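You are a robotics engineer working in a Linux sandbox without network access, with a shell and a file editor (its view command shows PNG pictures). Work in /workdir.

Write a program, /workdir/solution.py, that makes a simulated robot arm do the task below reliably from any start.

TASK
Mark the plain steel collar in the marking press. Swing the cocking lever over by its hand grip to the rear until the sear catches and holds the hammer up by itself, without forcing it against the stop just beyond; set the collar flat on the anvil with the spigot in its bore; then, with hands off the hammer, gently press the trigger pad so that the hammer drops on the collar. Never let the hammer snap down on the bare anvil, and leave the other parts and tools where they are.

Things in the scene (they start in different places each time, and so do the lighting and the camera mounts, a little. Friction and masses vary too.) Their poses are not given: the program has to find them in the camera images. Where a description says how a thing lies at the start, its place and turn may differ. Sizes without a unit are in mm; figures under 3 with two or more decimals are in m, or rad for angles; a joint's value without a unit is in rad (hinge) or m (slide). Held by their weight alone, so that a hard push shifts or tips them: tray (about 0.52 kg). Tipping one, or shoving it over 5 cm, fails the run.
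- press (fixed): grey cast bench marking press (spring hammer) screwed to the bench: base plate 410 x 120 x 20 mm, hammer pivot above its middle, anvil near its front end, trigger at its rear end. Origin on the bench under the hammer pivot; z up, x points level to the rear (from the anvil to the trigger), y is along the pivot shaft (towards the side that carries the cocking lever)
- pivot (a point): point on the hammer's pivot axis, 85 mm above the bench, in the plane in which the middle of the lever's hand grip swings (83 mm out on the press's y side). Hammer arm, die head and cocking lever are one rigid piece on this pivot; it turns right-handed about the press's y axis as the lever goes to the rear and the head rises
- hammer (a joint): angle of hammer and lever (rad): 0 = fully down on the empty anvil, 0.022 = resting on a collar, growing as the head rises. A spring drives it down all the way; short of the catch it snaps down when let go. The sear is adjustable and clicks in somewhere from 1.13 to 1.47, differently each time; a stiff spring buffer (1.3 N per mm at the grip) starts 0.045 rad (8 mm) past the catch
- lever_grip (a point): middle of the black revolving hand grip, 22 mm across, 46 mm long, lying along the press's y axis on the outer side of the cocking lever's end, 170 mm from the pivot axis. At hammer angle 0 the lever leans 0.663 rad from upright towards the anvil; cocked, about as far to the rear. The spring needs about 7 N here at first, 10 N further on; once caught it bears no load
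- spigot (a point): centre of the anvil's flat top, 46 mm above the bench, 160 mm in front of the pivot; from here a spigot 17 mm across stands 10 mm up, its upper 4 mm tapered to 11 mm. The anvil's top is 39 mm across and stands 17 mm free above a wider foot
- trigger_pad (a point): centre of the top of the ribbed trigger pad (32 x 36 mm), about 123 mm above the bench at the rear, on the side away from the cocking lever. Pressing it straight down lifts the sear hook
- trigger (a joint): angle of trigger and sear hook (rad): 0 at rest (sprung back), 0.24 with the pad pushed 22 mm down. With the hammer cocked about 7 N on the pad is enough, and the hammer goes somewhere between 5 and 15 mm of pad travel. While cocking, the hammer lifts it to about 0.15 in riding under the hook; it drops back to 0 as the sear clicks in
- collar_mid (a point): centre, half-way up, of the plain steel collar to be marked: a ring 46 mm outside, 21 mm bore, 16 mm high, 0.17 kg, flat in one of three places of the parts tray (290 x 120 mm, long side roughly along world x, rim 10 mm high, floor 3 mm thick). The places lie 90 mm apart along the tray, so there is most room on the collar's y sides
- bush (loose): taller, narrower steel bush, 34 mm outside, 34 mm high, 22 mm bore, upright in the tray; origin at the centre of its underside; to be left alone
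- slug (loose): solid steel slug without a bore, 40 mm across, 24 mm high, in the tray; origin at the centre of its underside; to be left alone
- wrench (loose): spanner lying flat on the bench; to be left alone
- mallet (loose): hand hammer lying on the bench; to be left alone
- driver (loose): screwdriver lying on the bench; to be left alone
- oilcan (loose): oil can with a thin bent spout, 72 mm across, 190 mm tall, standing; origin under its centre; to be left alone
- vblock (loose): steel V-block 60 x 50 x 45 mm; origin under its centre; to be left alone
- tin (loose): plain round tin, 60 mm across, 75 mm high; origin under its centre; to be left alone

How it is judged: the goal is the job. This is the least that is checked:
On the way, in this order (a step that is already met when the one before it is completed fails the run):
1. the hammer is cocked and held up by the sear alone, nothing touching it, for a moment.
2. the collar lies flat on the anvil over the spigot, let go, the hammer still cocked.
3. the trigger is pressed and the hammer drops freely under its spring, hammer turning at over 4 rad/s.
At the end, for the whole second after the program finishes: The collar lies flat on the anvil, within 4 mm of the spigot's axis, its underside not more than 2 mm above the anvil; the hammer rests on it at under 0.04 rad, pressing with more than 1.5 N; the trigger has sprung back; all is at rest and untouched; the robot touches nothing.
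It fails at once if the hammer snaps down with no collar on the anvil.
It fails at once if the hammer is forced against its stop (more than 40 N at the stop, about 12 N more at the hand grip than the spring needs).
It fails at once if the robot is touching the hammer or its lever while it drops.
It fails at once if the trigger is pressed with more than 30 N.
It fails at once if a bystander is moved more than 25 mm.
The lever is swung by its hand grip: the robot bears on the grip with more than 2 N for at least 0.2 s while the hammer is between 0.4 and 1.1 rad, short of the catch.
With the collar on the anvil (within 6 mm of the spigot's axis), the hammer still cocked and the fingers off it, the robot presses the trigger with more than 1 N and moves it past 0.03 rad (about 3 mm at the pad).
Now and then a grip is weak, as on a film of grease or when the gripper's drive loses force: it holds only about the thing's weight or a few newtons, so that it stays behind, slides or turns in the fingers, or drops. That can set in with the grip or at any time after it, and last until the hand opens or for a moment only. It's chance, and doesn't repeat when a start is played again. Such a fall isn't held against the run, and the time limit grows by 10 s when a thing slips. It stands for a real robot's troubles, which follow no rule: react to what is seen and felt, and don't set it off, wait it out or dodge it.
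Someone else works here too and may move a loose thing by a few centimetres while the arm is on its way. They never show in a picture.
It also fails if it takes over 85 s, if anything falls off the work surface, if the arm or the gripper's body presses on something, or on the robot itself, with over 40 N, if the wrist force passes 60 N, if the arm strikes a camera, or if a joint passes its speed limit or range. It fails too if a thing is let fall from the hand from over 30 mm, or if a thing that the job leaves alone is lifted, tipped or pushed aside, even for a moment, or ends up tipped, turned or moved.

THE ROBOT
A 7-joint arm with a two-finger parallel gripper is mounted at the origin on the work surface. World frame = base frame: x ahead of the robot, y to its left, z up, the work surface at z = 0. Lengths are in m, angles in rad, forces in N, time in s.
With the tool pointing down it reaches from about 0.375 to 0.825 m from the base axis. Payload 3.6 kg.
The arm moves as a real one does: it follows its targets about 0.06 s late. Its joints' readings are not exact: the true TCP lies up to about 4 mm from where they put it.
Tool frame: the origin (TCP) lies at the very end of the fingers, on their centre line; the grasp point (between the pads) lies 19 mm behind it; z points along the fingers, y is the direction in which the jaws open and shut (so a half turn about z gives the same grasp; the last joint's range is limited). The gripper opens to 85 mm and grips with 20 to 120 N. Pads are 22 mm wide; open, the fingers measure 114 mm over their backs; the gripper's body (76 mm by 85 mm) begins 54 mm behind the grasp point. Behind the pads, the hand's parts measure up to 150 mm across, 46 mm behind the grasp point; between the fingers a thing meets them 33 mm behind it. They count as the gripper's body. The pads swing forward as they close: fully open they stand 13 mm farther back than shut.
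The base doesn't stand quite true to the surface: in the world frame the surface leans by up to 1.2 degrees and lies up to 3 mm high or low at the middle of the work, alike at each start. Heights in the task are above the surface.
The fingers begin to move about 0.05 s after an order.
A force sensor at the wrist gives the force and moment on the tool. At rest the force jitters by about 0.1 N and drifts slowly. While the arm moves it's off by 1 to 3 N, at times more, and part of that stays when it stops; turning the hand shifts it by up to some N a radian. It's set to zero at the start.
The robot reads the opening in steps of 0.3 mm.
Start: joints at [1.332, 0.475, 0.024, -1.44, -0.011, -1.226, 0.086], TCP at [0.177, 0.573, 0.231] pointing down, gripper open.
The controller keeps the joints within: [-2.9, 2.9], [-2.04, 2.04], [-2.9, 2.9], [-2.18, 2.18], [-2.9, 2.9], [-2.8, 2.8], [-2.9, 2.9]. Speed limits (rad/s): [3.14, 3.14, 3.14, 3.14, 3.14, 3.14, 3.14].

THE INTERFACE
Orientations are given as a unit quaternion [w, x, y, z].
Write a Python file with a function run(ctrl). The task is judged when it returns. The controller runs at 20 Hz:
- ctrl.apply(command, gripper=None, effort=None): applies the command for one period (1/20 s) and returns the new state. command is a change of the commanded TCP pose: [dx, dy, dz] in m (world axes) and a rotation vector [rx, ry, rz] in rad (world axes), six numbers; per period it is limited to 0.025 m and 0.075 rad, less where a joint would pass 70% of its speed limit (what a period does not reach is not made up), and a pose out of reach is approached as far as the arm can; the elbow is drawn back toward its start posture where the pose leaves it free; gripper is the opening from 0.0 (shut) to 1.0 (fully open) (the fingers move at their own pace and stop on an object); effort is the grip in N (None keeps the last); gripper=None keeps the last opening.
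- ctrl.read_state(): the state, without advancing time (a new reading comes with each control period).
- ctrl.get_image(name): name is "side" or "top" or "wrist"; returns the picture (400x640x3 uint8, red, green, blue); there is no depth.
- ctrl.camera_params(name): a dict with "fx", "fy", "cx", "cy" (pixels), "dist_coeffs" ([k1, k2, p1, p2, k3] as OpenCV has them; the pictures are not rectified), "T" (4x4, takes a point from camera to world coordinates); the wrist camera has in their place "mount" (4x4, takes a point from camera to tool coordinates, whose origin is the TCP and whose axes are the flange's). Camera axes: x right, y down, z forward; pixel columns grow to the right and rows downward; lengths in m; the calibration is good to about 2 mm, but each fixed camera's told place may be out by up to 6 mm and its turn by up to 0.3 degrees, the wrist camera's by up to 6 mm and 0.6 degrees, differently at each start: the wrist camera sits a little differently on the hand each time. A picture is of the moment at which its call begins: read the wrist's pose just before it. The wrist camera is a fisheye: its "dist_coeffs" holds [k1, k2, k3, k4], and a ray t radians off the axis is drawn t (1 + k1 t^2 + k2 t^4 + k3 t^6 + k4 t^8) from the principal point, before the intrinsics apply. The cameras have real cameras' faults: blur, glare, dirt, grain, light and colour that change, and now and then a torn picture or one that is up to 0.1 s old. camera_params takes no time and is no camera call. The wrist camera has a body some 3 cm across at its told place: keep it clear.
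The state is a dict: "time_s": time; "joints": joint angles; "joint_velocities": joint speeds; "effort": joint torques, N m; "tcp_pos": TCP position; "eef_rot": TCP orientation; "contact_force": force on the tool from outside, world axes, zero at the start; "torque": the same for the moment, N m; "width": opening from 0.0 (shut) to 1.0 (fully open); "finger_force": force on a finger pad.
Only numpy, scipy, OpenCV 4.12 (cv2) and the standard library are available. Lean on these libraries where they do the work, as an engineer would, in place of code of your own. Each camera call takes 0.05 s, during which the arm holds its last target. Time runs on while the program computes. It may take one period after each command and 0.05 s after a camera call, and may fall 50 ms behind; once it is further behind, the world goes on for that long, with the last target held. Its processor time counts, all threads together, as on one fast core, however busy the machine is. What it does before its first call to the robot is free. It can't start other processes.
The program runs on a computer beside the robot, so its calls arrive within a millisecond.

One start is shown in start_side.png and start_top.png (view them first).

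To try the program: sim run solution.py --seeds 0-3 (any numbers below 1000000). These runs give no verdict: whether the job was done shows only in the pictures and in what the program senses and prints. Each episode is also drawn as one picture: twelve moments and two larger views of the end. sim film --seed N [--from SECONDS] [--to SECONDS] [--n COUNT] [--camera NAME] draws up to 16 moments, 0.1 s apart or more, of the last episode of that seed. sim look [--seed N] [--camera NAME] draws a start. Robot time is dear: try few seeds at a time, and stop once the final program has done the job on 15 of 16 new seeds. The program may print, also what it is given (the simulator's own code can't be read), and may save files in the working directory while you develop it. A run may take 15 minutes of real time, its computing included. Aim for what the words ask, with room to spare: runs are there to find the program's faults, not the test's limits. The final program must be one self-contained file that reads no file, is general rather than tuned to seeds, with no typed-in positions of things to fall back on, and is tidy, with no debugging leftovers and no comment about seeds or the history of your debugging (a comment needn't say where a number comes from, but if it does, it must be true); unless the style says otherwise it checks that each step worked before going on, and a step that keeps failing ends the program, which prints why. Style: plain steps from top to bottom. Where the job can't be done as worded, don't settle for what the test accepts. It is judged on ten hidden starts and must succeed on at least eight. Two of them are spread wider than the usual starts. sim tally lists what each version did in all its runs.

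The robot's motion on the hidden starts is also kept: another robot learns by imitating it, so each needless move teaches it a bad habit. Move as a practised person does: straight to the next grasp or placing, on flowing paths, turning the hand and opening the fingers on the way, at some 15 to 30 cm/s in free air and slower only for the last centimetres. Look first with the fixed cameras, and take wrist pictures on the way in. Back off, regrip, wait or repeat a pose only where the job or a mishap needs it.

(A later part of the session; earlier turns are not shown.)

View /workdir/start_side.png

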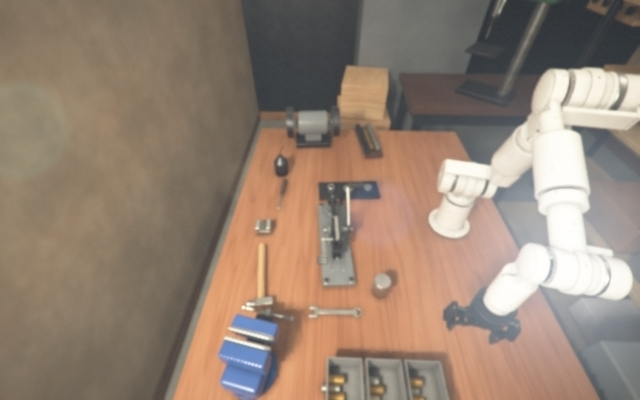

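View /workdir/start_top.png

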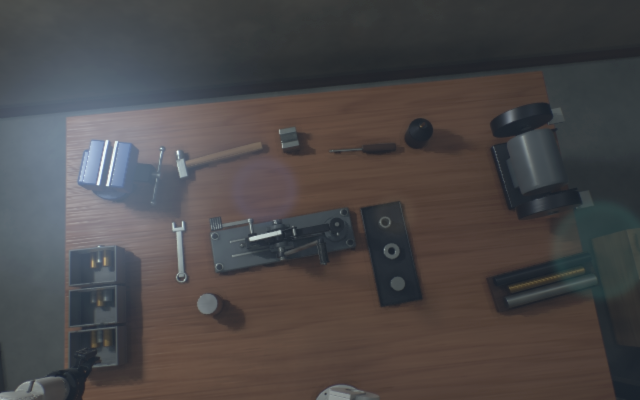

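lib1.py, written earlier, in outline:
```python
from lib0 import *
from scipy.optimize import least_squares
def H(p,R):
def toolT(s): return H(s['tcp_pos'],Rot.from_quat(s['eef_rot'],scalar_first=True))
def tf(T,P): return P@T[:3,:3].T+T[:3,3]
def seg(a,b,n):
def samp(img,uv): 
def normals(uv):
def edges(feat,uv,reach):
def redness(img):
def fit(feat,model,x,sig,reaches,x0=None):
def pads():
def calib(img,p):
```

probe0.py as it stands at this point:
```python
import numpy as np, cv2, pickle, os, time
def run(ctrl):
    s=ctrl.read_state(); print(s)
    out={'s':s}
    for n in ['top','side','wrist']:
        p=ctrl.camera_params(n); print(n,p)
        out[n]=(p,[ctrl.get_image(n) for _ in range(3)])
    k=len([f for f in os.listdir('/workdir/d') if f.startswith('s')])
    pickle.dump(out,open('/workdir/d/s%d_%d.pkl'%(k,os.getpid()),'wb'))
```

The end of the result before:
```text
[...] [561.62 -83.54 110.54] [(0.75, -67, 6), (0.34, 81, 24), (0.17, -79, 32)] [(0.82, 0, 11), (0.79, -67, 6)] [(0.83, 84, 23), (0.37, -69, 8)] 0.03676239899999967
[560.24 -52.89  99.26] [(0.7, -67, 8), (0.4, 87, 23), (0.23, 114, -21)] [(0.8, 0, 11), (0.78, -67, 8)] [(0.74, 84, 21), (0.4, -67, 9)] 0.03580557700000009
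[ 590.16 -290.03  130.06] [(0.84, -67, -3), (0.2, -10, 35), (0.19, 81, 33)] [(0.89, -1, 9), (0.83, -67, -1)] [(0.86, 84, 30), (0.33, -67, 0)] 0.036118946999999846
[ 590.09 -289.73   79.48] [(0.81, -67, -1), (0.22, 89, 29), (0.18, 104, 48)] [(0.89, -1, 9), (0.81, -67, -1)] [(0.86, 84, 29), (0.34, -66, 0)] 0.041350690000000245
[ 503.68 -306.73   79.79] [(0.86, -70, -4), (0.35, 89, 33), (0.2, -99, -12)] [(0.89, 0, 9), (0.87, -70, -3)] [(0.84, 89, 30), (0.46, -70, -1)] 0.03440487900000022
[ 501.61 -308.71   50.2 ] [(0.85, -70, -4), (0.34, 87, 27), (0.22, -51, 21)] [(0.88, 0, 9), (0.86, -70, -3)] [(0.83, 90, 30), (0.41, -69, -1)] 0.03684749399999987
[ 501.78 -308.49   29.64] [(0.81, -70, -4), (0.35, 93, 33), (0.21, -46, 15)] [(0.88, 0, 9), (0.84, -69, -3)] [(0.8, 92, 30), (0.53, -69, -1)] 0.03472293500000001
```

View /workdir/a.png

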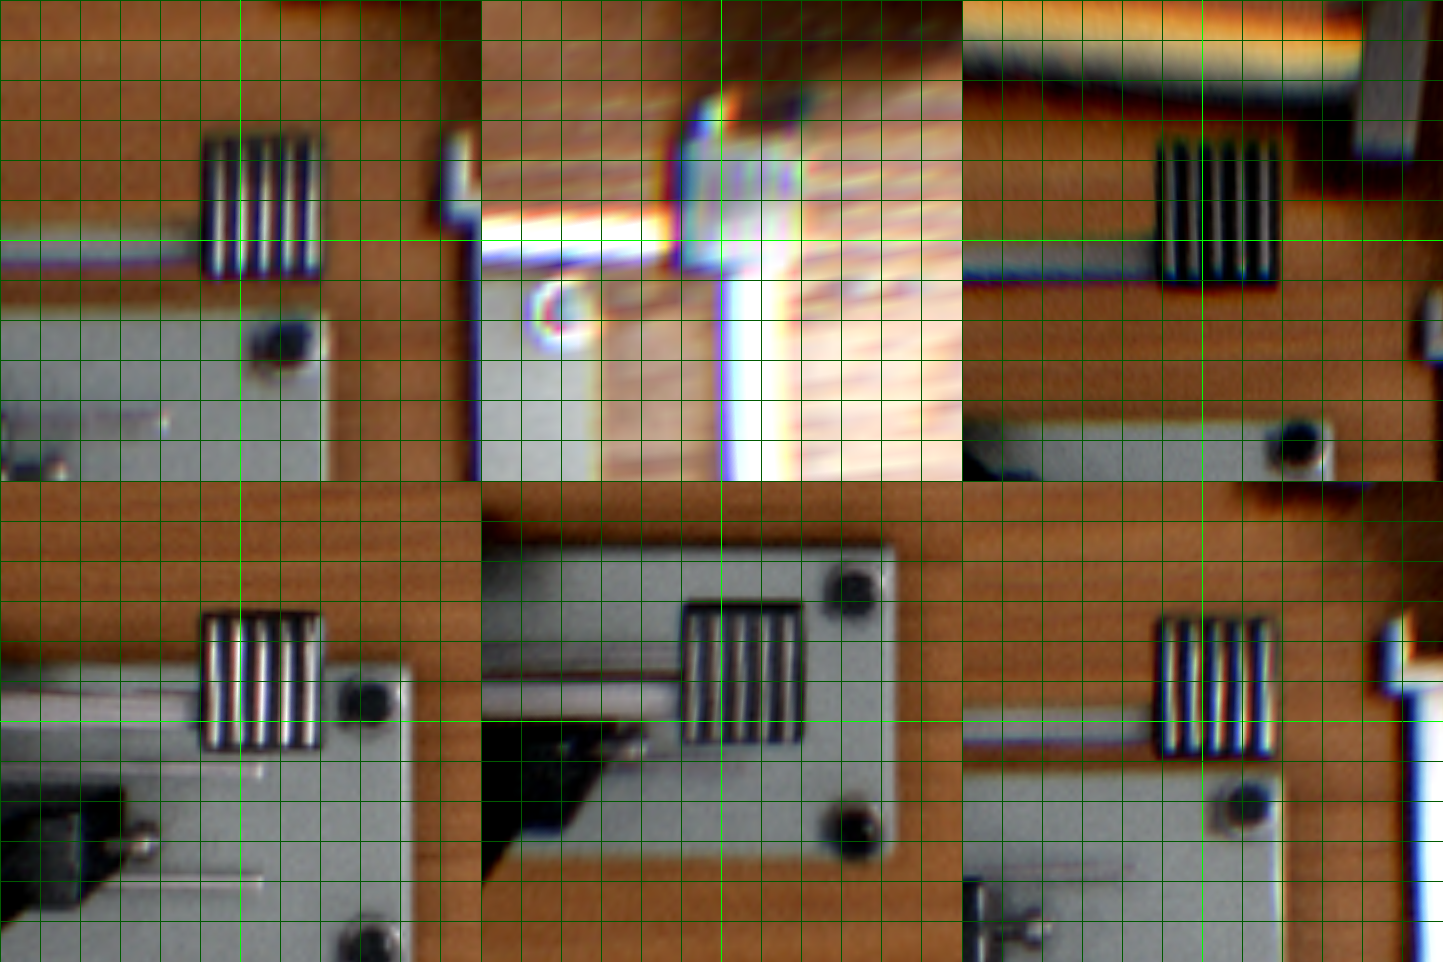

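```bash
cd /workdir; cat > solution.py <<'E'
"""Mark the steel collar in the marking press.

Steps (see run): look at the bench, cock the hammer, pick the collar, set it
on the anvil, press the trigger.  Units are m, rad, N and s.  A frame or pose
is a 4x4 matrix that takes its own coordinates to its parent's.
"""
from collections import deque

import cv2
import numpy as np
from scipy.optimize import least_squares
from scipy.spatial.transform import Rotation

cv2.setNumThreads(1)

# The bench in the robot's frame, calibrated by touch: z = c + a x + b y.
BENCH_PLANE = (0.0046, -0.0097, -0.0079)

# The press, in its own frame.
PLATE = (0.410, 0.120, 0.020)
PIVOT = (0.0, 0.083, 0.085)
LEVER_LENGTH, LEVER_LEAN = 0.170, 0.663
FIRST_CATCH, LAST_CATCH = 1.13, 1.47
SPIGOT = (-0.160, 0.0, 0.046)
SPIGOT_HEIGHT = 0.010
TRIGGER_PAD = (0.165, -0.058, 0.123)

# Loose things.  Round faces are given by the radii of their edges: positive
# where the brighter side is inside, negative where it is outside.
TRAY, TRAY_FLOOR = (0.290, 0.120, 0.010), 0.003
COLLAR_WIDTH, COLLAR_HEIGHT = 0.046, 0.016
COLLAR_FACE, ANVIL_FACE = (0.0225, -0.011), (0.019,)
NEIGHBOURS = (((0.0165, -0.0115), 0.034), ((0.0195,), 0.024))  # bush, slug: face, height
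SEEN = 0.5  # least score of a round face that counts as found

# The hand.
FULL_OPENING = 0.085
LEVER_DEPTH = 0.024  # the hand grip's axis lies this far behind the TCP
COLLAR_DEPTH = 0.014  # the held collar's top lies this far behind the TCP
PICK_OPENING = 0.062
CARRY_HEIGHT = 0.085
PERIOD = 0.05
FAST, TURN_RATE = 0.27, 0.9
TRIES = 4


class Failure(Exception):
    """A step did not work; the message says why."""


# ---------------------------------------------------------------- geometry

def frame(position=(0, 0, 0), rotvec=(0, 0, 0)):
    T = np.eye(4)
    T[:3, :3] = Rotation.from_rotvec(rotvec).as_matrix()
    T[:3, 3] = position
    return T


def transform(T, points):
    return np.asarray(points) @ T[:3, :3].T + T[:3, 3]


def local(T, points):
    return (np.asarray(points) - T[:3, 3]) @ T[:3, :3]


def on_bench(x, y, yaw=0.0, height=0.0):
    """A frame parallel to the bench, `height` above it."""
    c, a, b = BENCH_PLANE
    return frame((x, y, c + a * x + b * y + height), (b, -a, 0)) @ frame(rotvec=(0, 0, yaw))


def heading(T):
    return np.arctan2(T[1, 0], T[0, 0])


DOWN = frame(rotvec=(np.pi, 0, 0))
ACROSS = frame(rotvec=(0, 0, -np.pi / 2)) @ DOWN  # jaws along the press, camera on its far side


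def hand_at(press, x, y, z):
    return press @ frame((x, y, z)) @ ACROSS


def hand_on_lever(press, angle, back=0.0):
    """The hand round the hand grip at a hammer angle, or `back` short of it."""
    lean = angle - LEVER_LEAN
    grip = press @ frame(PIVOT, (0, lean, 0)) @ frame((0, 0, LEVER_LENGTH))
    return grip @ frame(rotvec=(0, -0.3 * lean, 0)) @ ACROSS @ frame((0, 0, LEVER_DEPTH - back))


def lever_angle(press, hand):
    x, _, z = local(press, transform(hand, (0, 0, -LEVER_DEPTH))) - PIVOT
    return np.arctan2(x, z) + LEVER_LEAN


def edge(start, end, count):
    """Points along an edge, each paired with a neighbour that gives its direction."""
    points = np.linspace(start, end, count + 2)[1:-1]
    return np.stack([points, points + 1e-3 * np.subtract(end, start)], axis=1)


def box_outline(size, eye):
    """The silhouette of a flat box as seen from `eye`, clockwise from above."""
    corners = np.array([(1, 1), (1, -1), (-1, -1), (-1, 1)]) * size[:2] / 2
    edges = []
    for a, b in zip(corners, np.roll(corners, -1, axis=0)):
        z = 0 if (eye[:2] - a) @ (a + b) > 0 else size[2]
        edges.append(edge((*a, z), (*b, z), int(np.linalg.norm(b - a) / 0.008)))
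    return np.concatenate(edges)


def pad_outline():
    """The tips and inner edges of the fully open finger pads, in the tool frame."""
    corners = np.array([(11, 48, -13), (11, 42.5, -13), (-11, 42.5, -13), (-11, 42.5, -38)]) / 1000
    return np.concatenate([edge(a, b, 8) for side in (corners[::-1], corners * (1, -1, 1))
                           for a, b in zip(side, side[1:])])


# ------------------------------------------------------------------ vision

class View:
    """A picture, with its camera's pose and the hand's pose when it was taken."""

    def __init__(self, image, params, pose, hand):
        self.image = image.astype(np.float32)
        self.pose, self.hand = pose, hand
        self.lens = cv2.fisheye if "mount" in params else cv2
        self.K = np.array([[params["fx"], 0, params["cx"]], [0, params["fy"], params["cy"]], [0, 0, 1]])
        self.D = np.asarray(params["dist_coeffs"], float)

    def redness(self):
        """High on the wooden bench, in light or shade; low on steel and paint."""
        red, _, blue = cv2.split(cv2.GaussianBlur(self.image, (0, 0), 0.8))
        return (red - blue) / (red + blue + 20)

    def project(self, points):
        rays = local(self.pose, points).reshape(-1, 1, 3)
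        pixels, _ = self.lens.projectPoints(rays, np.zeros(3), np.zeros(3), self.K, self.D)
        return pixels.reshape(*points.shape[:-1], 2)

    def flatten(self, channel, plane, reach, step):
        """Resample a channel on a square grid in the xy plane of the frame `plane`."""
        n = round(reach / step)
        T = np.linalg.inv(self.pose) @ plane
        to_ray = T[:3, [0, 1, 3]] @ [[step, 0, -n * step], [0, step, -n * step], [0, 0, 1]]
        maps = self.lens.initUndistortRectifyMap(
            self.K, self.D, np.linalg.inv(to_ray), np.eye(3), (2 * n + 1, 2 * n + 1), cv2.CV_32FC1)
        return cv2.remap(channel, *maps, cv2.INTER_LINEAR, borderMode=cv2.BORDER_REPLICATE)


def grid(reach, step):
    axis = np.arange(-round(reach / step), round(reach / step) + 1) * step
    return np.meshgrid(axis, axis)


def peak(scores, step):
    """The best score of a centred grid, and its place (x, y) between the grid points."""
    _, best, _, (col, row) = cv2.minMaxLoc(scores[1:-1, 1:-1])
    around = scores[row:row + 3, col:col + 3]
    fine = [np.clip((a - c) / (2 * (a - 2 * b + c) - 1e-9), -0.5, 0.5) for a, b, c in (around[1], around[:, 1])]
    return best, (np.array([col, row]) + 1 + fine - len(scores) // 2) * step


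def find_box(view, size, yaw):
    """Search the arm's reach for a flat box that is turned roughly by `yaw`.

    Returns its contrast with the wood round it, and (x, y, yaw).
    """
    step = 0.007
    plane = on_bench(0.5, 0, height=size[2])
    wood = view.flatten(view.redness(), plane, 0.65, step)
    X, Y = grid(size[0] / 2 + 0.04, step)
    found = []
    for turn in yaw + np.radians(np.arange(-48, 49, 3)):
        c, s = np.cos(turn), np.sin(turn)
        outside = np.maximum(abs(c * X + s * Y) - size[0] / 2, abs(c * Y - s * X) - size[1] / 2)
        kernel = np.clip(outside / step, -1, 1) * (abs(outside) < 0.018)
        kernel /= np.where(kernel > 0, kernel[kernel > 0].sum(), -kernel[kernel < 0].sum())
        score, place = peak(cv2.filter2D(wood, -1, kernel), step)
        found.append((score, *transform(plane, (*place, 0))[:2], turn))
    score, *where = max(found)
    return score, np.array(where)


def find_face(view, face, plane, reach, avoid=None):
    """Search a plane for a round steel face; returns a score (0 to 1) and its centre."""
    step, margin = (0.001 if reach < 0.07 else 0.0015), 0.027
    steel = view.flatten(view.image[..., 2].copy(), plane, reach + margin, step)
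    steel = cv2.GaussianBlur(steel, (0, 0), 0.001 / step)
    gx, gy = cv2.Sobel(steel, -1, 1, 0), cv2.Sobel(steel, -1, 0, 1)
    strength = cv2.magnitude(gx, gy)
    strength += np.percentile(strength, 75) + 1e-3
    X, Y = grid(margin, step)
    radius = np.hypot(X, Y) + 1e-9
    scores = []
    for r in face:
        ring = np.exp(-0.5 * ((radius - abs(r)) / 0.001) ** 2)
        ring *= -np.sign(r) / ring.sum() / radius
        scores.append(cv2.filter2D(gx / strength, -1, ring * X) + cv2.filter2D(gy / strength, -1, ring * Y))
    border = len(X) // 2
    scores = np.sqrt(np.clip(scores, 0, 1).prod(axis=0)) if len(face) == 2 else scores[0]
    scores = scores[border:-border, border:-border].copy()
    if avoid is not None:
        centre = local(plane, avoid)[:2] / step + len(scores) // 2
        cv2.circle(scores, centre.round().astype(int), round(0.025 / step), 0, cv2.FILLED)
    score, place = peak(scores, step)
    return score, transform(plane, (*place, 0))


def fit_outline(channel, outline, guess, spread, search):
    """Fit the parameters of `outline` (parameters -> pixels) to edges where `channel` rises outward.

    `search` is how many pixels the guess may be out.  Returns the parameters
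    and the share of the outline that lies on an edge.
    """
    def sample(pixels):
        return cv2.remap(channel, pixels.astype(np.float32), None, cv2.INTER_LINEAR)

    def points_and_normals(x):
        pixels = outline(x)
        along = pixels[:, 1] - pixels[:, 0]
        return pixels[:, 0], along[:, ::-1] * (1, -1) / np.linalg.norm(along, axis=1, keepdims=True)

    points, normals = points_and_normals(guess)
    shifts = np.stack(grid(search, 1), axis=-1).reshape(-1, 1, 2)
    rise = sample(points + shifts + 1.5 * normals) - sample(points + shifts - 1.5 * normals)
    points = points + shifts[np.tanh(rise / 0.2).sum(axis=1).argmax()]
    x = guess
    for reach in (4, 2):
        offsets = np.arange(-reach, reach + 0.05, 0.1)
        probes = points[:, None] + offsets[:, None] * normals[:, None]
        rise = sample(probes + 0.7 * normals[:, None]) - sample(probes - 0.7 * normals[:, None])
        edges = probes[np.arange(len(probes)), rise.argmax(axis=1)]
        clear = rise.max(axis=1) > max(0.02, 0.3 * np.percentile(rise.max(axis=1), 75))

        def misfit(x):
            return np.r_[((outline(x)[:, 0] - edges) * normals).sum(axis=1)[clear], (x - guess) / spread]

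        fit = least_squares(misfit, x, x_scale=spread, loss="soft_l1", f_scale=0.5, max_nfev=8)
        x = fit.x
        points, normals = points_and_normals(x)
    return x, (abs(fit.fun[:-len(x)]) < 1).sum() / len(points)


def fit_box(view, size, guess, search):
    """Refine the (x, y, yaw) of a flat box on the bench; returns it and the fit's quality."""
    edges = box_outline(size, local(on_bench(*guess), view.pose[:3, 3]))
    x, quality = fit_outline(view.redness(), lambda x: view.project(transform(on_bench(*x), edges)),
                             np.r_[guess, 0], np.array([0.05, 0.05, 0.2, 0.005]), search)
    return x[:3], quality


def find_lying_collar(view, near, reach, tops):
    """The centre of the collar's top, which is at one of the heights `tops`, or None."""
    score, top = max((find_face(view, COLLAR_FACE, on_bench(*near[:2], height=h), reach) for h in tops),
                     key=lambda found: found[0])
    return top if score > SEEN else None


def find_held_collar(view):
    """The centre of the held collar's top in the tool frame, or None."""
    score, top = find_face(view, COLLAR_FACE, view.hand @ frame((0, 0, -COLLAR_DEPTH)), 0.015)
    return local(view.hand, top) if score > SEEN else None


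# ------------------------------------------------------------------ motion

class Arm:
    """Leads a target along straight lines; the hand follows it through a smoothing filter.

    The filter rounds corners, so that moves flow into each other, and its
    length of half a second cancels the arm's sway.
    """
    SMOOTHING = np.convolve(np.ones(10), np.ones(3)) / 30
    STEP_LIMIT = np.repeat([0.024, 0.07], 3)

    def __init__(self, ctrl):
        self.ctrl = ctrl
        self.state = ctrl.read_state()
        self.mount = np.array(ctrl.camera_params("wrist")["mount"])
        self.opening = FULL_OPENING
        self.sent = self._vector(self.pose)
        self.drift = np.zeros(6)
        self.commands = deque([self.sent] * 3, maxlen=3)
        self.halt()

    @staticmethod
    def _vector(pose):
        return np.r_[pose[:3, 3], Rotation.from_matrix((pose @ DOWN)[:3, :3]).as_rotvec()]

    @property
    def pose(self):
        turn = Rotation.from_quat(self.state["eef_rot"], scalar_first=True)
        return frame(self.state["tcp_pos"], turn.as_rotvec())

    @property
    def commanded(self):
        return frame(*np.split(self.commands[-1], 2)) @ DOWN

    @property
    def force(self):
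        return np.array(self.state["contact_force"])

    @property
    def pad_force(self):
        """The sum of the forces on both pads."""
        return 2 * self.state["finger_force"]

    @property
    def width(self):
        return self.state["width"] * FULL_OPENING

    def halt(self):
        self.targets = deque([self.commands[-1]] * len(self.SMOOTHING), maxlen=len(self.SMOOTHING))

    def _tick(self, target):
        self.targets.append(target)
        self.commands.append(self.SMOOTHING @ self.targets)
        step = self.commands[-1] - self.drift - self.sent
        step /= max(1, *np.linalg.norm((step / self.STEP_LIMIT).reshape(2, 3), axis=1))
        turn = Rotation.from_rotvec((self.sent + step)[3:]) * Rotation.from_rotvec(self.sent[3:]).inv()
        self.state = self.ctrl.apply(np.r_[step[:3], turn.as_rotvec()], self.opening / FULL_OPENING, 22)
        self.sent = self.sent + step
        if np.linalg.norm(self.force) < 4:  # unloaded, the arm should be where it was sent 0.065 s ago
            self.drift += 0.04 * (self._vector(self.pose) - 0.3 * self.commands[0] - 0.7 * self.commands[1])

    def go(self, *poses, speed=FAST, stop=False, until=None, watch=None):
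        """Lead the target through `poses`; with `stop`, wait for the hand to get there.

        Returns True as soon as `until()` holds.  `watch(view)` is given a
        wrist picture every fourth period.
        """
        path = np.array([self.targets[-1], *map(self._vector, poses)])
        legs = np.linalg.norm(np.diff(path, axis=0).reshape(-1, 2, 3), axis=2) / (speed, TURN_RATE)
        times = np.r_[0, np.cumsum(legs.max(axis=1))]
        ticks = np.linspace(0, times[-1], max(1, round(times[-1] / PERIOD)) + 1)[1:]
        targets = [np.array([np.interp(t, times, axis) for axis in path.T]) for t in ticks]
        targets += [path[-1]] * (len(self.SMOOTHING) if stop else 0)
        for i, target in enumerate(targets):
            if watch and i % 4 == 0:
                watch(self.look(target=target))
            else:
                self._tick(target)
            if until and until():
                return True
        return False

    def wait(self, seconds, until=None):
        for _ in range(round(seconds / PERIOD)):
            self._tick(self.targets[-1])
            if until and until():
                return True
        return False

    def look(self, camera="wrist", target=None):
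        """Take a picture.  That takes a period, which the next command makes up for."""
        params = self.ctrl.camera_params(camera)
        self.state = self.ctrl.read_state()
        hand = self.pose
        image = self.ctrl.get_image(camera)
        self.targets.append(self.targets[-1] if target is None else target)
        self.commands.append(self.SMOOTHING @ self.targets)
        return View(image, params, hand @ self.mount if camera == "wrist" else np.array(params["T"]), hand)


# ------------------------------------------------------------------- steps

def look_at_bench(arm):
    """Find the press and the tray, as (x, y, yaw), and the collar in the top camera."""
    for _ in range(TRIES):
        view = arm.look("top")
        press_contrast, press = find_box(view, PLATE, np.pi / 2)
        tray_contrast, tray = find_box(view, TRAY, 0)
        collar = find_lying_collar(view, tray, 0.15, [TRAY_FLOOR + COLLAR_HEIGHT])
        if min(press_contrast, tray_contrast) > 0.05:
            return press, tray, tray if collar is None else collar
    raise Failure("the top camera does not show the press and the tray")


def calibrate_wrist_camera(arm):
    """Correct the wrist camera's place on the hand by where it sees the open pads."""
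    pads = pad_outline()
    for _ in range(TRIES):
        view = arm.look()
        red = cv2.GaussianBlur(view.image[..., 0], (0, 0), 0.7)
        shift, quality = fit_outline(2 * red / np.percentile(red, 75),
                                     lambda x: view.project(transform(view.hand, pads - x)),
                                     np.zeros(3), np.full(3, 0.005), 12)
        if quality > 0.6:
            arm.mount[:3, 3] += shift
            return
    raise Failure("the wrist camera does not show the finger pads")


def reach_for_lever(arm, rough):
    """Put the fingers on either side of the hand grip; returns the press's frame."""
    fits = []

    def measure(view):
        fit, quality = fit_box(view, PLATE, rough, 14)
        if quality > 0.5:
            fits.append(fit)

    press = on_bench(*rough)
    arm.opening = 0.056
    above = hand_on_lever(press, 0, back=0.075)
    arm.go(press @ frame((0.09, 0.015, 0.01)) @ np.linalg.inv(press) @ above)
    arm.go(above, speed=0.16, watch=measure)
    for _ in range(2 * TRIES):
        if len(fits) >= 3:
            break
        measure(arm.look())
    else:
        raise Failure("the wrist camera does not show the press's base plate")
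    arm.go(hand_on_lever(on_bench(*np.median(fits, axis=0)), 0, back=0.04), speed=0.1, watch=measure)
    press = on_bench(*np.median(fits, axis=0))
    if arm.go(hand_on_lever(press, 0), speed=0.1, stop=True, until=lambda: arm.pad_force > 3):
        arm.halt()
        raise Failure("a finger met the hand grip too early")
    return press


def cock_hammer(arm, press):
    """Swing the lever until the buffer is felt, then ease off and feel that the sear holds.

    The fingers stay loose round the revolving grip, so the stiff arm cannot
    fight the pivot and the pad's force is just the lever's push.
    """
    pushes = deque(maxlen=20)

    def swing(end, **how):
        angles = np.linspace(lever_angle(press, frame(*np.split(arm.targets[-1], 2)) @ DOWN), end, 20)
        return arm.go(*(hand_on_lever(press, a) for a in angles[1:]), **how)

    def at_buffer():
        pushes.append(arm.pad_force)
        in_range = lever_angle(press, arm.pose) > FIRST_CATCH
        return arm.pad_force > 20 or (in_range and arm.pad_force > max(np.median(pushes), 6) + 2.5)

    arm.opening = 0.034
    swing(0.15, speed=0.08)
    swing(FIRST_CATCH + 0.03, speed=0.17, until=at_buffer)
    if np.median(pushes) < 3:
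        raise Failure("the fingers are not bearing on the lever")
    for _ in range(TRIES):
        swing(LAST_CATCH + 0.25, speed=0.04, until=at_buffer)
        arm.halt()
        eased = lever_angle(press, arm.commanded) - 0.16
        if swing(eased, speed=0.07, stop=True, until=lambda: arm.pad_force < 0.2):
            arm.opening = PICK_OPENING
            arm.go(hand_on_lever(press, eased, back=0.06), speed=0.15)
            return
    swing(0, speed=0.1, stop=True)
    raise Failure("the sear does not catch; the hammer has been let down")


def obstacles(view, press, tray, collar):
    """Points on the upper edges of whatever a finger could land on near the collar."""
    def circle(centre, radius):
        angles = np.linspace(0, 2 * np.pi, 24)
        return centre + radius * np.c_[np.cos(angles), np.sin(angles), 0 * angles]

    fit, quality = fit_box(view, TRAY, tray, 24)
    tray = fit if quality > 0.4 else tray
    points = [transform(T, box_outline(size, np.zeros(3))[:, 0])
              for T, size in ((on_bench(*tray), TRAY), (press, PLATE))]
    points.append(circle(transform(press, SPIGOT), ANVIL_FACE[0]))
    for face, height in NEIGHBOURS:
        score, top = find_face(view, face, on_bench(*collar[:2], height=TRAY_FLOOR + height), 0.08, avoid=collar)
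        if score > SEEN:
            points.append(circle(top, face[0]))
    return np.concatenate(points)


def clearest_yaw(collar, points, wanted):
    """The hand's turn, near `wanted`, that leaves the fingers room beside the collar."""
    def cost(yaw):
        x, y, z = local(frame(collar, (0, 0, yaw)), points).T
        inner, thickness = PICK_OPENING / 2, np.where(z > 0, 0.015, 0.010)
        gap = np.maximum(abs(x) - 0.011, abs(abs(y) - inner - thickness / 2) - thickness / 2)
        room = gap[z > -COLLAR_DEPTH].min(initial=0.008)
        return 0.002 * abs(yaw - wanted) - room

    return min(wanted + np.radians(np.arange(-90, 91, 5)), key=cost)


def over(collar, yaw, height):
    """The hand `height` above its grasp on the collar."""
    return frame(collar + (0, 0, height - COLLAR_DEPTH)) @ frame(rotvec=on_bench_tilt()) @ frame(rotvec=(0, 0, yaw)) @ DOWN


def on_bench_tilt():
    return BENCH_PLANE[2], -BENCH_PLANE[1], 0


def height_of(point):
    return local(on_bench(*point[:2]), point)[2]


def pick_collar(arm, press, tray, collar, view):
    """Come down on the collar, following it in the wrist camera, and grip it.

    Returns where its top is seen in the hand, or None if the grasp missed.
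    """
    tops = [height_of(collar)]
    yaw = clearest_yaw(collar, obstacles(view, press, tray, collar), heading(press @ ACROSS))
    sightings = deque([collar], maxlen=3)

    def follow(view):
        top = find_lying_collar(view, sightings[-1], 0.055, tops)
        if top is not None:
            sightings.append(top)

    arm.opening = PICK_OPENING
    for height, speed in ((0.07, FAST), (0.045, 0.1), (0.025, 0.06)):
        arm.go(over(collar, yaw, height), speed=speed, watch=follow if height < 0.07 else None)
        collar = np.median(sightings, axis=0)
    if arm.go(over(collar, yaw, 0), speed=0.06, stop=True, until=lambda: arm.pad_force > 3):
        arm.halt()
        return None
    arm.opening = 0
    arm.wait(0.8, until=lambda: arm.pad_force > 25 or arm.width < COLLAR_WIDTH - 0.006)
    if abs(arm.width - COLLAR_WIDTH) > 0.003:
        return None
    return find_held_collar(arm.look())


def place_collar(arm, press, held):
    """Carry the collar to the anvil and let go of it over the spigot; False if it was lost."""
    spigots, helds = [], []

    def lost():
        return arm.width < COLLAR_WIDTH - 0.004

    def measure(view):
        score, top = find_face(view, ANVIL_FACE, press @ frame(SPIGOT), 0.015)
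        if score > 0.35:
            spigots.append(local(press, top))
        helds.append(find_held_collar(view))

    lifted = arm.commanded
    lifted[2, 3] = CARRY_HEIGHT
    if (arm.go(lifted, speed=0.18, until=lost)
            or arm.go(hand_at(press, SPIGOT[0] - 0.075, 0, CARRY_HEIGHT), until=lost)
            or arm.go(hand_at(press, SPIGOT[0] - 0.02, 0, CARRY_HEIGHT), speed=0.08, until=lost, watch=measure)):
        return False
    print("spigots", np.round(np.array(spigots) * 1e3, 1), "held", held, helds)
    spigot = np.median(spigots, axis=0)

    def seat(height):
        return hand_at(press, *spigot + (0, 0, COLLAR_HEIGHT + height)) @ frame(-held)

    arm.go(seat(SPIGOT_HEIGHT + 0.012), speed=0.08)
    arm.go(seat(SPIGOT_HEIGHT + 0.004), speed=0.03)
    rest = arm.force
    if arm.go(seat(0.0007), speed=0.03, stop=True, until=lambda: (arm.force - rest)[2] > 6):
        arm.halt()
        print("contact", local(press, arm.pose[:3, 3]), arm.force - rest)
    arm.opening = 0.058
    arm.wait(0.25)
    return True


def run(ctrl):
    arm = Arm(ctrl)
    try:
        calibrate_wrist_camera(arm)
        rough_press, tray, collar = look_at_bench(arm)
        press = reach_for_lever(arm, rough_press)
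        cock_hammer(arm, press)
        arm.go(hand_at(press, -0.15, 0.09, 0.26))
        yaw = heading(press @ ACROSS)
        collar = on_bench(*collar[:2], height=TRAY_FLOOR + COLLAR_HEIGHT)[:3, 3]
        arm.go(over(collar, yaw, 0.13))
        view = arm.look()
        collar = find_lying_collar(view, collar, 0.15, [TRAY_FLOOR + COLLAR_HEIGHT])
        held = pick_collar(arm, press, tray, collar, view)
        place_collar(arm, press, held)
        arm.go(hand_at(press, SPIGOT[0], 0, 0.08), speed=0.12)
        seen = []
        arm.go(hand_at(press, SPIGOT[0] - 0.02, -0.04, 0.11), speed=0.15,
               watch=lambda v: seen.append(find_face(v, COLLAR_FACE, press @ frame(SPIGOT) @ frame((0, 0, COLLAR_HEIGHT)), 0.015)))
        print([(s, local(press, p)) for s, p in seen])
        arm.opening = 0
        x, y, z = TRIGGER_PAD
        arm.go(hand_at(press, SPIGOT[0], -0.095, 0.15), hand_at(press, 0.06, -0.095, 0.165), hand_at(press, x, y, z + 0.035))
        arm.go(hand_at(press, x, y, z + 0.008), speed=0.08)
        arm.go(hand_at(press, x, y, z - 0.017), speed=0.03, stop=True, until=lambda: arm.pad_force > 15)
        arm.halt()
        arm.go(hand_at(press, x, y, z + 0.04), speed=0.12, stop=True)
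    except Failure as why:
        print("Stopped:", why)
E
cat > wrap.py <<'E'


_run=run
def run(ctrl):
    import pickle,os,time,sys
    class W:
        def __init__(s): s.log=[]; s.pics=[]; s.cams={n:ctrl.camera_params(n) for n in('top','side','wrist')}
        def who(s):
            f=sys._getframe(2); n=[]
            while f: n.append(f.f_code.co_name); f=f.f_back
            return n[n.index('run')-1] if n.index('run') else 'run'
        def apply(s,c,g=None,e=None):
            st=ctrl.apply(c,g,e); s.log.append(dict(st,d=np.array(c),g=g,tag=s.who())); return st
        def read_state(s): return ctrl.read_state()
        def camera_params(s,n): return s.cams[n]
        def get_image(s,n):
            st=ctrl.read_state(); im=ctrl.get_image(n); s.pics.append((n,st,im,s.who())); return im
    w=W(); ex={}
    _a=Arm.__init__
    def init(self,c): _a(self,c); ex['arm']=self
    Arm.__init__=init
    _r=reach_for_lever
    def r(*a): ex['press']=_r(*a); return ex['press']
    globals()['reach_for_lever']=r
    try: _run(w)
    finally:
        n='r%d'%(w.cams['top']['T'][0,3]*1e6%1e5); print('log',n)
        pickle.dump(dict(log=w.log,pics=w.pics,cams=w.cams,press=ex.get('press'),mount=ex['arm'].mount),open('/workdir/d/'+n+'.pkl','wb'))
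E
cat > t.py <<'E'
import pickle,glob,time,numpy as np
import solution as S
np.set_printoptions(precision=3,suppress=True,linewidth=200)
class C:
    def __init__(s,o): s.o=o
    def read_state(s): return s.o['s']
    def camera_params(s,n): return s.o[n][0]
    def get_image(s,n): return s.o[n][1][0]
for f in sorted(glob.glob('d/s*.pkl')):
    a=S.Arm(C(pickle.load(open(f,'rb')))); m=a.mount.copy(); t=time.process_time()
    S.calibrate_wrist_camera(a); t1=time.process_time(); print((a.mount-m)[:3,3]*1e3,*S.look_at_bench(a),t1-t,time.process_time()-t1)
o=pickle.load(open('d/e3.pkl','rb')); p=o['cams']['wrist']; M=o['extra'][1]; PT=o['extra'][2]
from lib1 import toolT
for w in o['pics'][2:]:
    if w[0]!='wrist': continue
    v=S.View(w[2],p,toolT(w[1])@M,toolT(w[1])); t=time.process_time()
    sc,P=S.find_face(v,S.ANVIL_FACE,PT@S.frame(S.SPIGOT),.015)
    print(S.local(PT,w[1]['tcp_pos']),*S.fit_box(v,S.PLATE,np.array([.565,.12,1.6]),14),round(sc,2),S.local(PT,P)*1e3,*S.fit_box(v,S.TRAY,np.array([.61,-.27,.2]),24),time.process_time()-t)
E
python3 t.py
```

```text
[ 3.496 -0.873  7.467] [ 0.53  -0.051  1.361] [ 0.48  -0.394 -0.314] [ 0.559 -0.422  0.022] 0.024326947000000043 0.2763609819999999
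[3.011 5.06  5.549] [0.592 0.171 1.78 ] [ 0.599 -0.246  0.157] [ 0.616 -0.245  0.02 ] 0.020326827000000103 0.2546835989999998
[0.358 0.861 7.296] [0.55  0.125 1.623] [ 0.592 -0.29   0.209] [ 0.517 -0.3    0.021] 0.017674104000000135 0.2508118989999999
[-0.506  0.833  0.722] [0.54  0.139 1.361] [ 0.497 -0.214  0.105] [ 0.505 -0.207  0.02 ] 0.02283651099999995 0.25471245200000014
[4.859 0.256 4.836] [0.527 0.021 1.361] [ 0.62  -0.301  0.262] [ 0.635 -0.301  0.02 ] 0.01817315499999994 0.237687003
[-3.334 -0.312  1.758] [0.528 0.118 1.466] [ 0.457 -0.204  0.105] [ 0.548 -0.191  0.02 ] 0.02271379100000015 0.26065180199999993
[ 0.42  -0.85   9.496] [0.524 0.033 1.518] [ 0.431 -0.403 -0.105] [ 0.349 -0.381  0.023] 0.017277523999999822 0.2564488520000001
[0.891 2.623 6.333] [0.519 0.189 1.466] [ 0.494 -0.416  0.052] [ 0.407 -0.426  0.023] 0.02195039100000029 0.2614013749999997
[-0.133  0.083  0.265] [0.551 0.129 1.614] 0.75 0.2 [-158.298   13.235   46.   ] [ 0.596 -0.282  0.212] 0.9607843137254902 0.0778500430000002
[-0.097  0.083  0.198] [0.551 0.133 1.616] 0.7348484848484849 0.2 [-160.832   11.225   46.   ] [ 0.595 -0.283  0.205] 0.9705882352941176 0.07259080200000056
[0.078 0.083 0.213] [0.549 0.132 1.614] 0.8560606060606061 0.18 [-161.175   -9.562   46.   ] [ 0.594 -0.288  0.215] 0.696078431372549 0.07198674600000032
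[-0.098  0.1    0.31 ] [0.55  0.136 1.622] 0.7954545454545454 0.43 [-156.118    1.195   46.   ] [ 0.596 -0.284  0.209] 0.9705882352941176 0.07207779400000014
[-0.198  0.039  0.28 ] [0.551 0.135 1.618] 0.6666666666666666 0.54 [-158.686   -0.309   46.   ] [ 0.594 -0.285  0.206] 0.9901960784313726 0.0758208680000001
[-0.24  -0.     0.159] [0.55  0.139 1.618] 0.5454545454545454 0.51 [-160.683   -1.385   46.   ] [ 0.595 -0.284  0.198] 0.9803921568627451 0.07834859200000022
[-0.222  0.001  0.111] [0.554 0.065 1.615] 0.45454545454545453 0.41 [-161.089   -1.624   46.   ] [ 0.596 -0.284  0.191] 0.7549019607843137 0.08897764300000066
[-0.191  0.     0.1  ] [0.551 0.13  1.617] 0.5151515151515151 0.41 [-160.502   -1.776   46.   ] [ 0.594 -0.288  0.191] 0.9215686274509803 0.0783909989999998
[-0.43  -0.018  0.129] [0.55  0.132 1.633] 0.4772727272727273 0.59 [-164.37    -1.998   46.   ] [ 0.594 -0.282  0.194] 0.8431372549019608 0.09307922300000016
[-0.429 -0.019  0.078] [0.548 0.094 1.613] 0.4696969696969697 0.54 [-165.739   -2.568   46.   ] [ 0.593 -0.282  0.185] 0.45098039215686275 0.08260023400000005
[-0.442  0.068  0.078] [0.549 0.13  1.632] 0.3939393939393939 0.48 [-166.822   -0.825   46.   ] [ 0.595 -0.282  0.189] 0.9607843137254902 0.08145033000000002
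[-0.444  0.07   0.048] [0.549 0.125 1.622] 0.6060606060606061 0.43 [-168.937   -0.668   46.   ] [ 0.594 -0.283  0.191] 0.9117647058823529 0.07503976699999981
[-0.443  0.07   0.027] [0.55  0.128 1.623] 0.6136363636363636 0.4 [-170.194   -1.076   46.   ] [ 0.595 -0.283  0.193] 0.8823529411764706 0.0795891089999996
```

```bash
cd /workdir; python3 - <<'E'
s=open('solution.py').read()
s=s.replace("""        red = cv2.GaussianBlur(view.image[..., 0], (0, 0), 0.7)
        shift, quality = fit_outline(2 * red / np.percentile(red, 75),
""","""        wood = cv2.GaussianBlur(view.image[..., 0] - 0.7 * view.image[..., 2], (0, 0), 0.7)
        shift, quality = fit_outline(wood / np.percentile(wood, 90),
""")
s=s.replace("(11, 48, -13), (11, 42.5, -13), (-11, 42.5, -13), (-11, 42.5, -38)","(11, 50, -13), (11, 44, -13), (-11, 44, -13), (-11, 44, -38)")
open('solution.py','w').write(s)
E
python3 t.py | head -8; cat solution.py wrap.py > dev.py; sim run dev.py --seeds 3,6
```

```text
[ 6.106 -1.537  2.998] [ 0.53  -0.051  1.361] [ 0.48  -0.394 -0.314] [ 0.559 -0.422  0.022] 0.02655461399999992 0.23284768700000003
[5.917 4.482 0.742] [0.592 0.171 1.78 ] [ 0.599 -0.246  0.157] [ 0.616 -0.245  0.02 ] 0.01851179099999989 0.24264178199999997
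[2.91  0.163 2.839] [0.55  0.125 1.623] [ 0.592 -0.29   0.209] [ 0.517 -0.3    0.021] 0.017597858999999882 0.2546536800000001
[ 1.731  0.204 -3.503] [0.54  0.139 1.361] [ 0.497 -0.214  0.105] [ 0.505 -0.207  0.02 ] 0.023547914999999975 0.27438946499999983
[ 7.602 -0.477  0.149] [0.527 0.021 1.361] [ 0.62  -0.301  0.262] [ 0.635 -0.301  0.02 ] 0.016436329999999888 0.2684652220000001
[-0.626 -1.048 -3.105] [0.528 0.118 1.466] [ 0.457 -0.204  0.105] [ 0.548 -0.191  0.02 ] 0.01958403800000008 0.2673240069999996
[ 2.897 -1.441  5.19 ] [0.524 0.033 1.518] [ 0.431 -0.403 -0.105] [ 0.349 -0.381  0.023] 0.02069575800000001 0.25112293500000016
[3.49  2.078 1.771] [0.519 0.189 1.466] [ 0.494 -0.416  0.052] [ 0.407 -0.426  0.023] 0.018390775000000303 0.23612352199999975
seed 3: ran (21.78 s, 0.08 s of it while the program computed)
  peaks (forces smoothed over 0.04 s; joint_speed as a share of its limit): {'wrist_N': 14.67, 'joint_speed': 0.4}
  printed:
    spigots [[-159.5   -0.5   46. ]
     [-159.7   -0.9   46. ]
     [-159.9   -0.7   46. ]
     [-159.4   -0.5   46. ]] held [-0.00029459 -0.00127547 -0.014     ] [array([-0.00035481, -0.00127098, -0.014     ]), array([-0.00047977, -0.00116654, -0.014     ]), array([-0.00048782, -0.00128036, -0.014     ]), array([-0.00056799, -0.00125692, -0.014     ])]
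    [(0.37002113461494446, array([-1.59414747e-01,  1.33764759e-04,  6.20000000e-02])), (0.3455066382884979, array([-0.16161363, -0.00035407,  0.062     ]))]
    log r92585
seed 6: ran (24.2 s, 0.1 s of it while the program computed)
  peaks (forces smoothed over 0.04 s; joint_speed as a share of its limit): {'wrist_N': 14.6, 'joint_speed': 0.63}
  printed:
    spigots [[-156.8   -0.2   46. ]
     [-156.5    0.6   46. ]
     [-149.5   -5.8   46. ]
     [-157.    -0.5   46. ]] held [-0.00121783 -0.00091393 -0.014     ] [array([-0.00168032, -0.00168174, -0.014     ]), array([-0.00155097, -0.00147796, -0.014     ]), array([-0.00153581, -0.00138753, -0.014     ]), array([-0.0017283 , -0.00134408, -0.014     ])]
    [(0.4265637993812561, array([-0.15699191,  0.00041423,  0.062     ])), (0.4333578050136566, array([-0.15670837,  0.00025578,  0.062     ]))]
    log r5099
seed 3 drawn, picture: /workdir/pics/film_14_3.png
seed 6 drawn, picture: /workdir/pics/film_14_6.png
2 run
```

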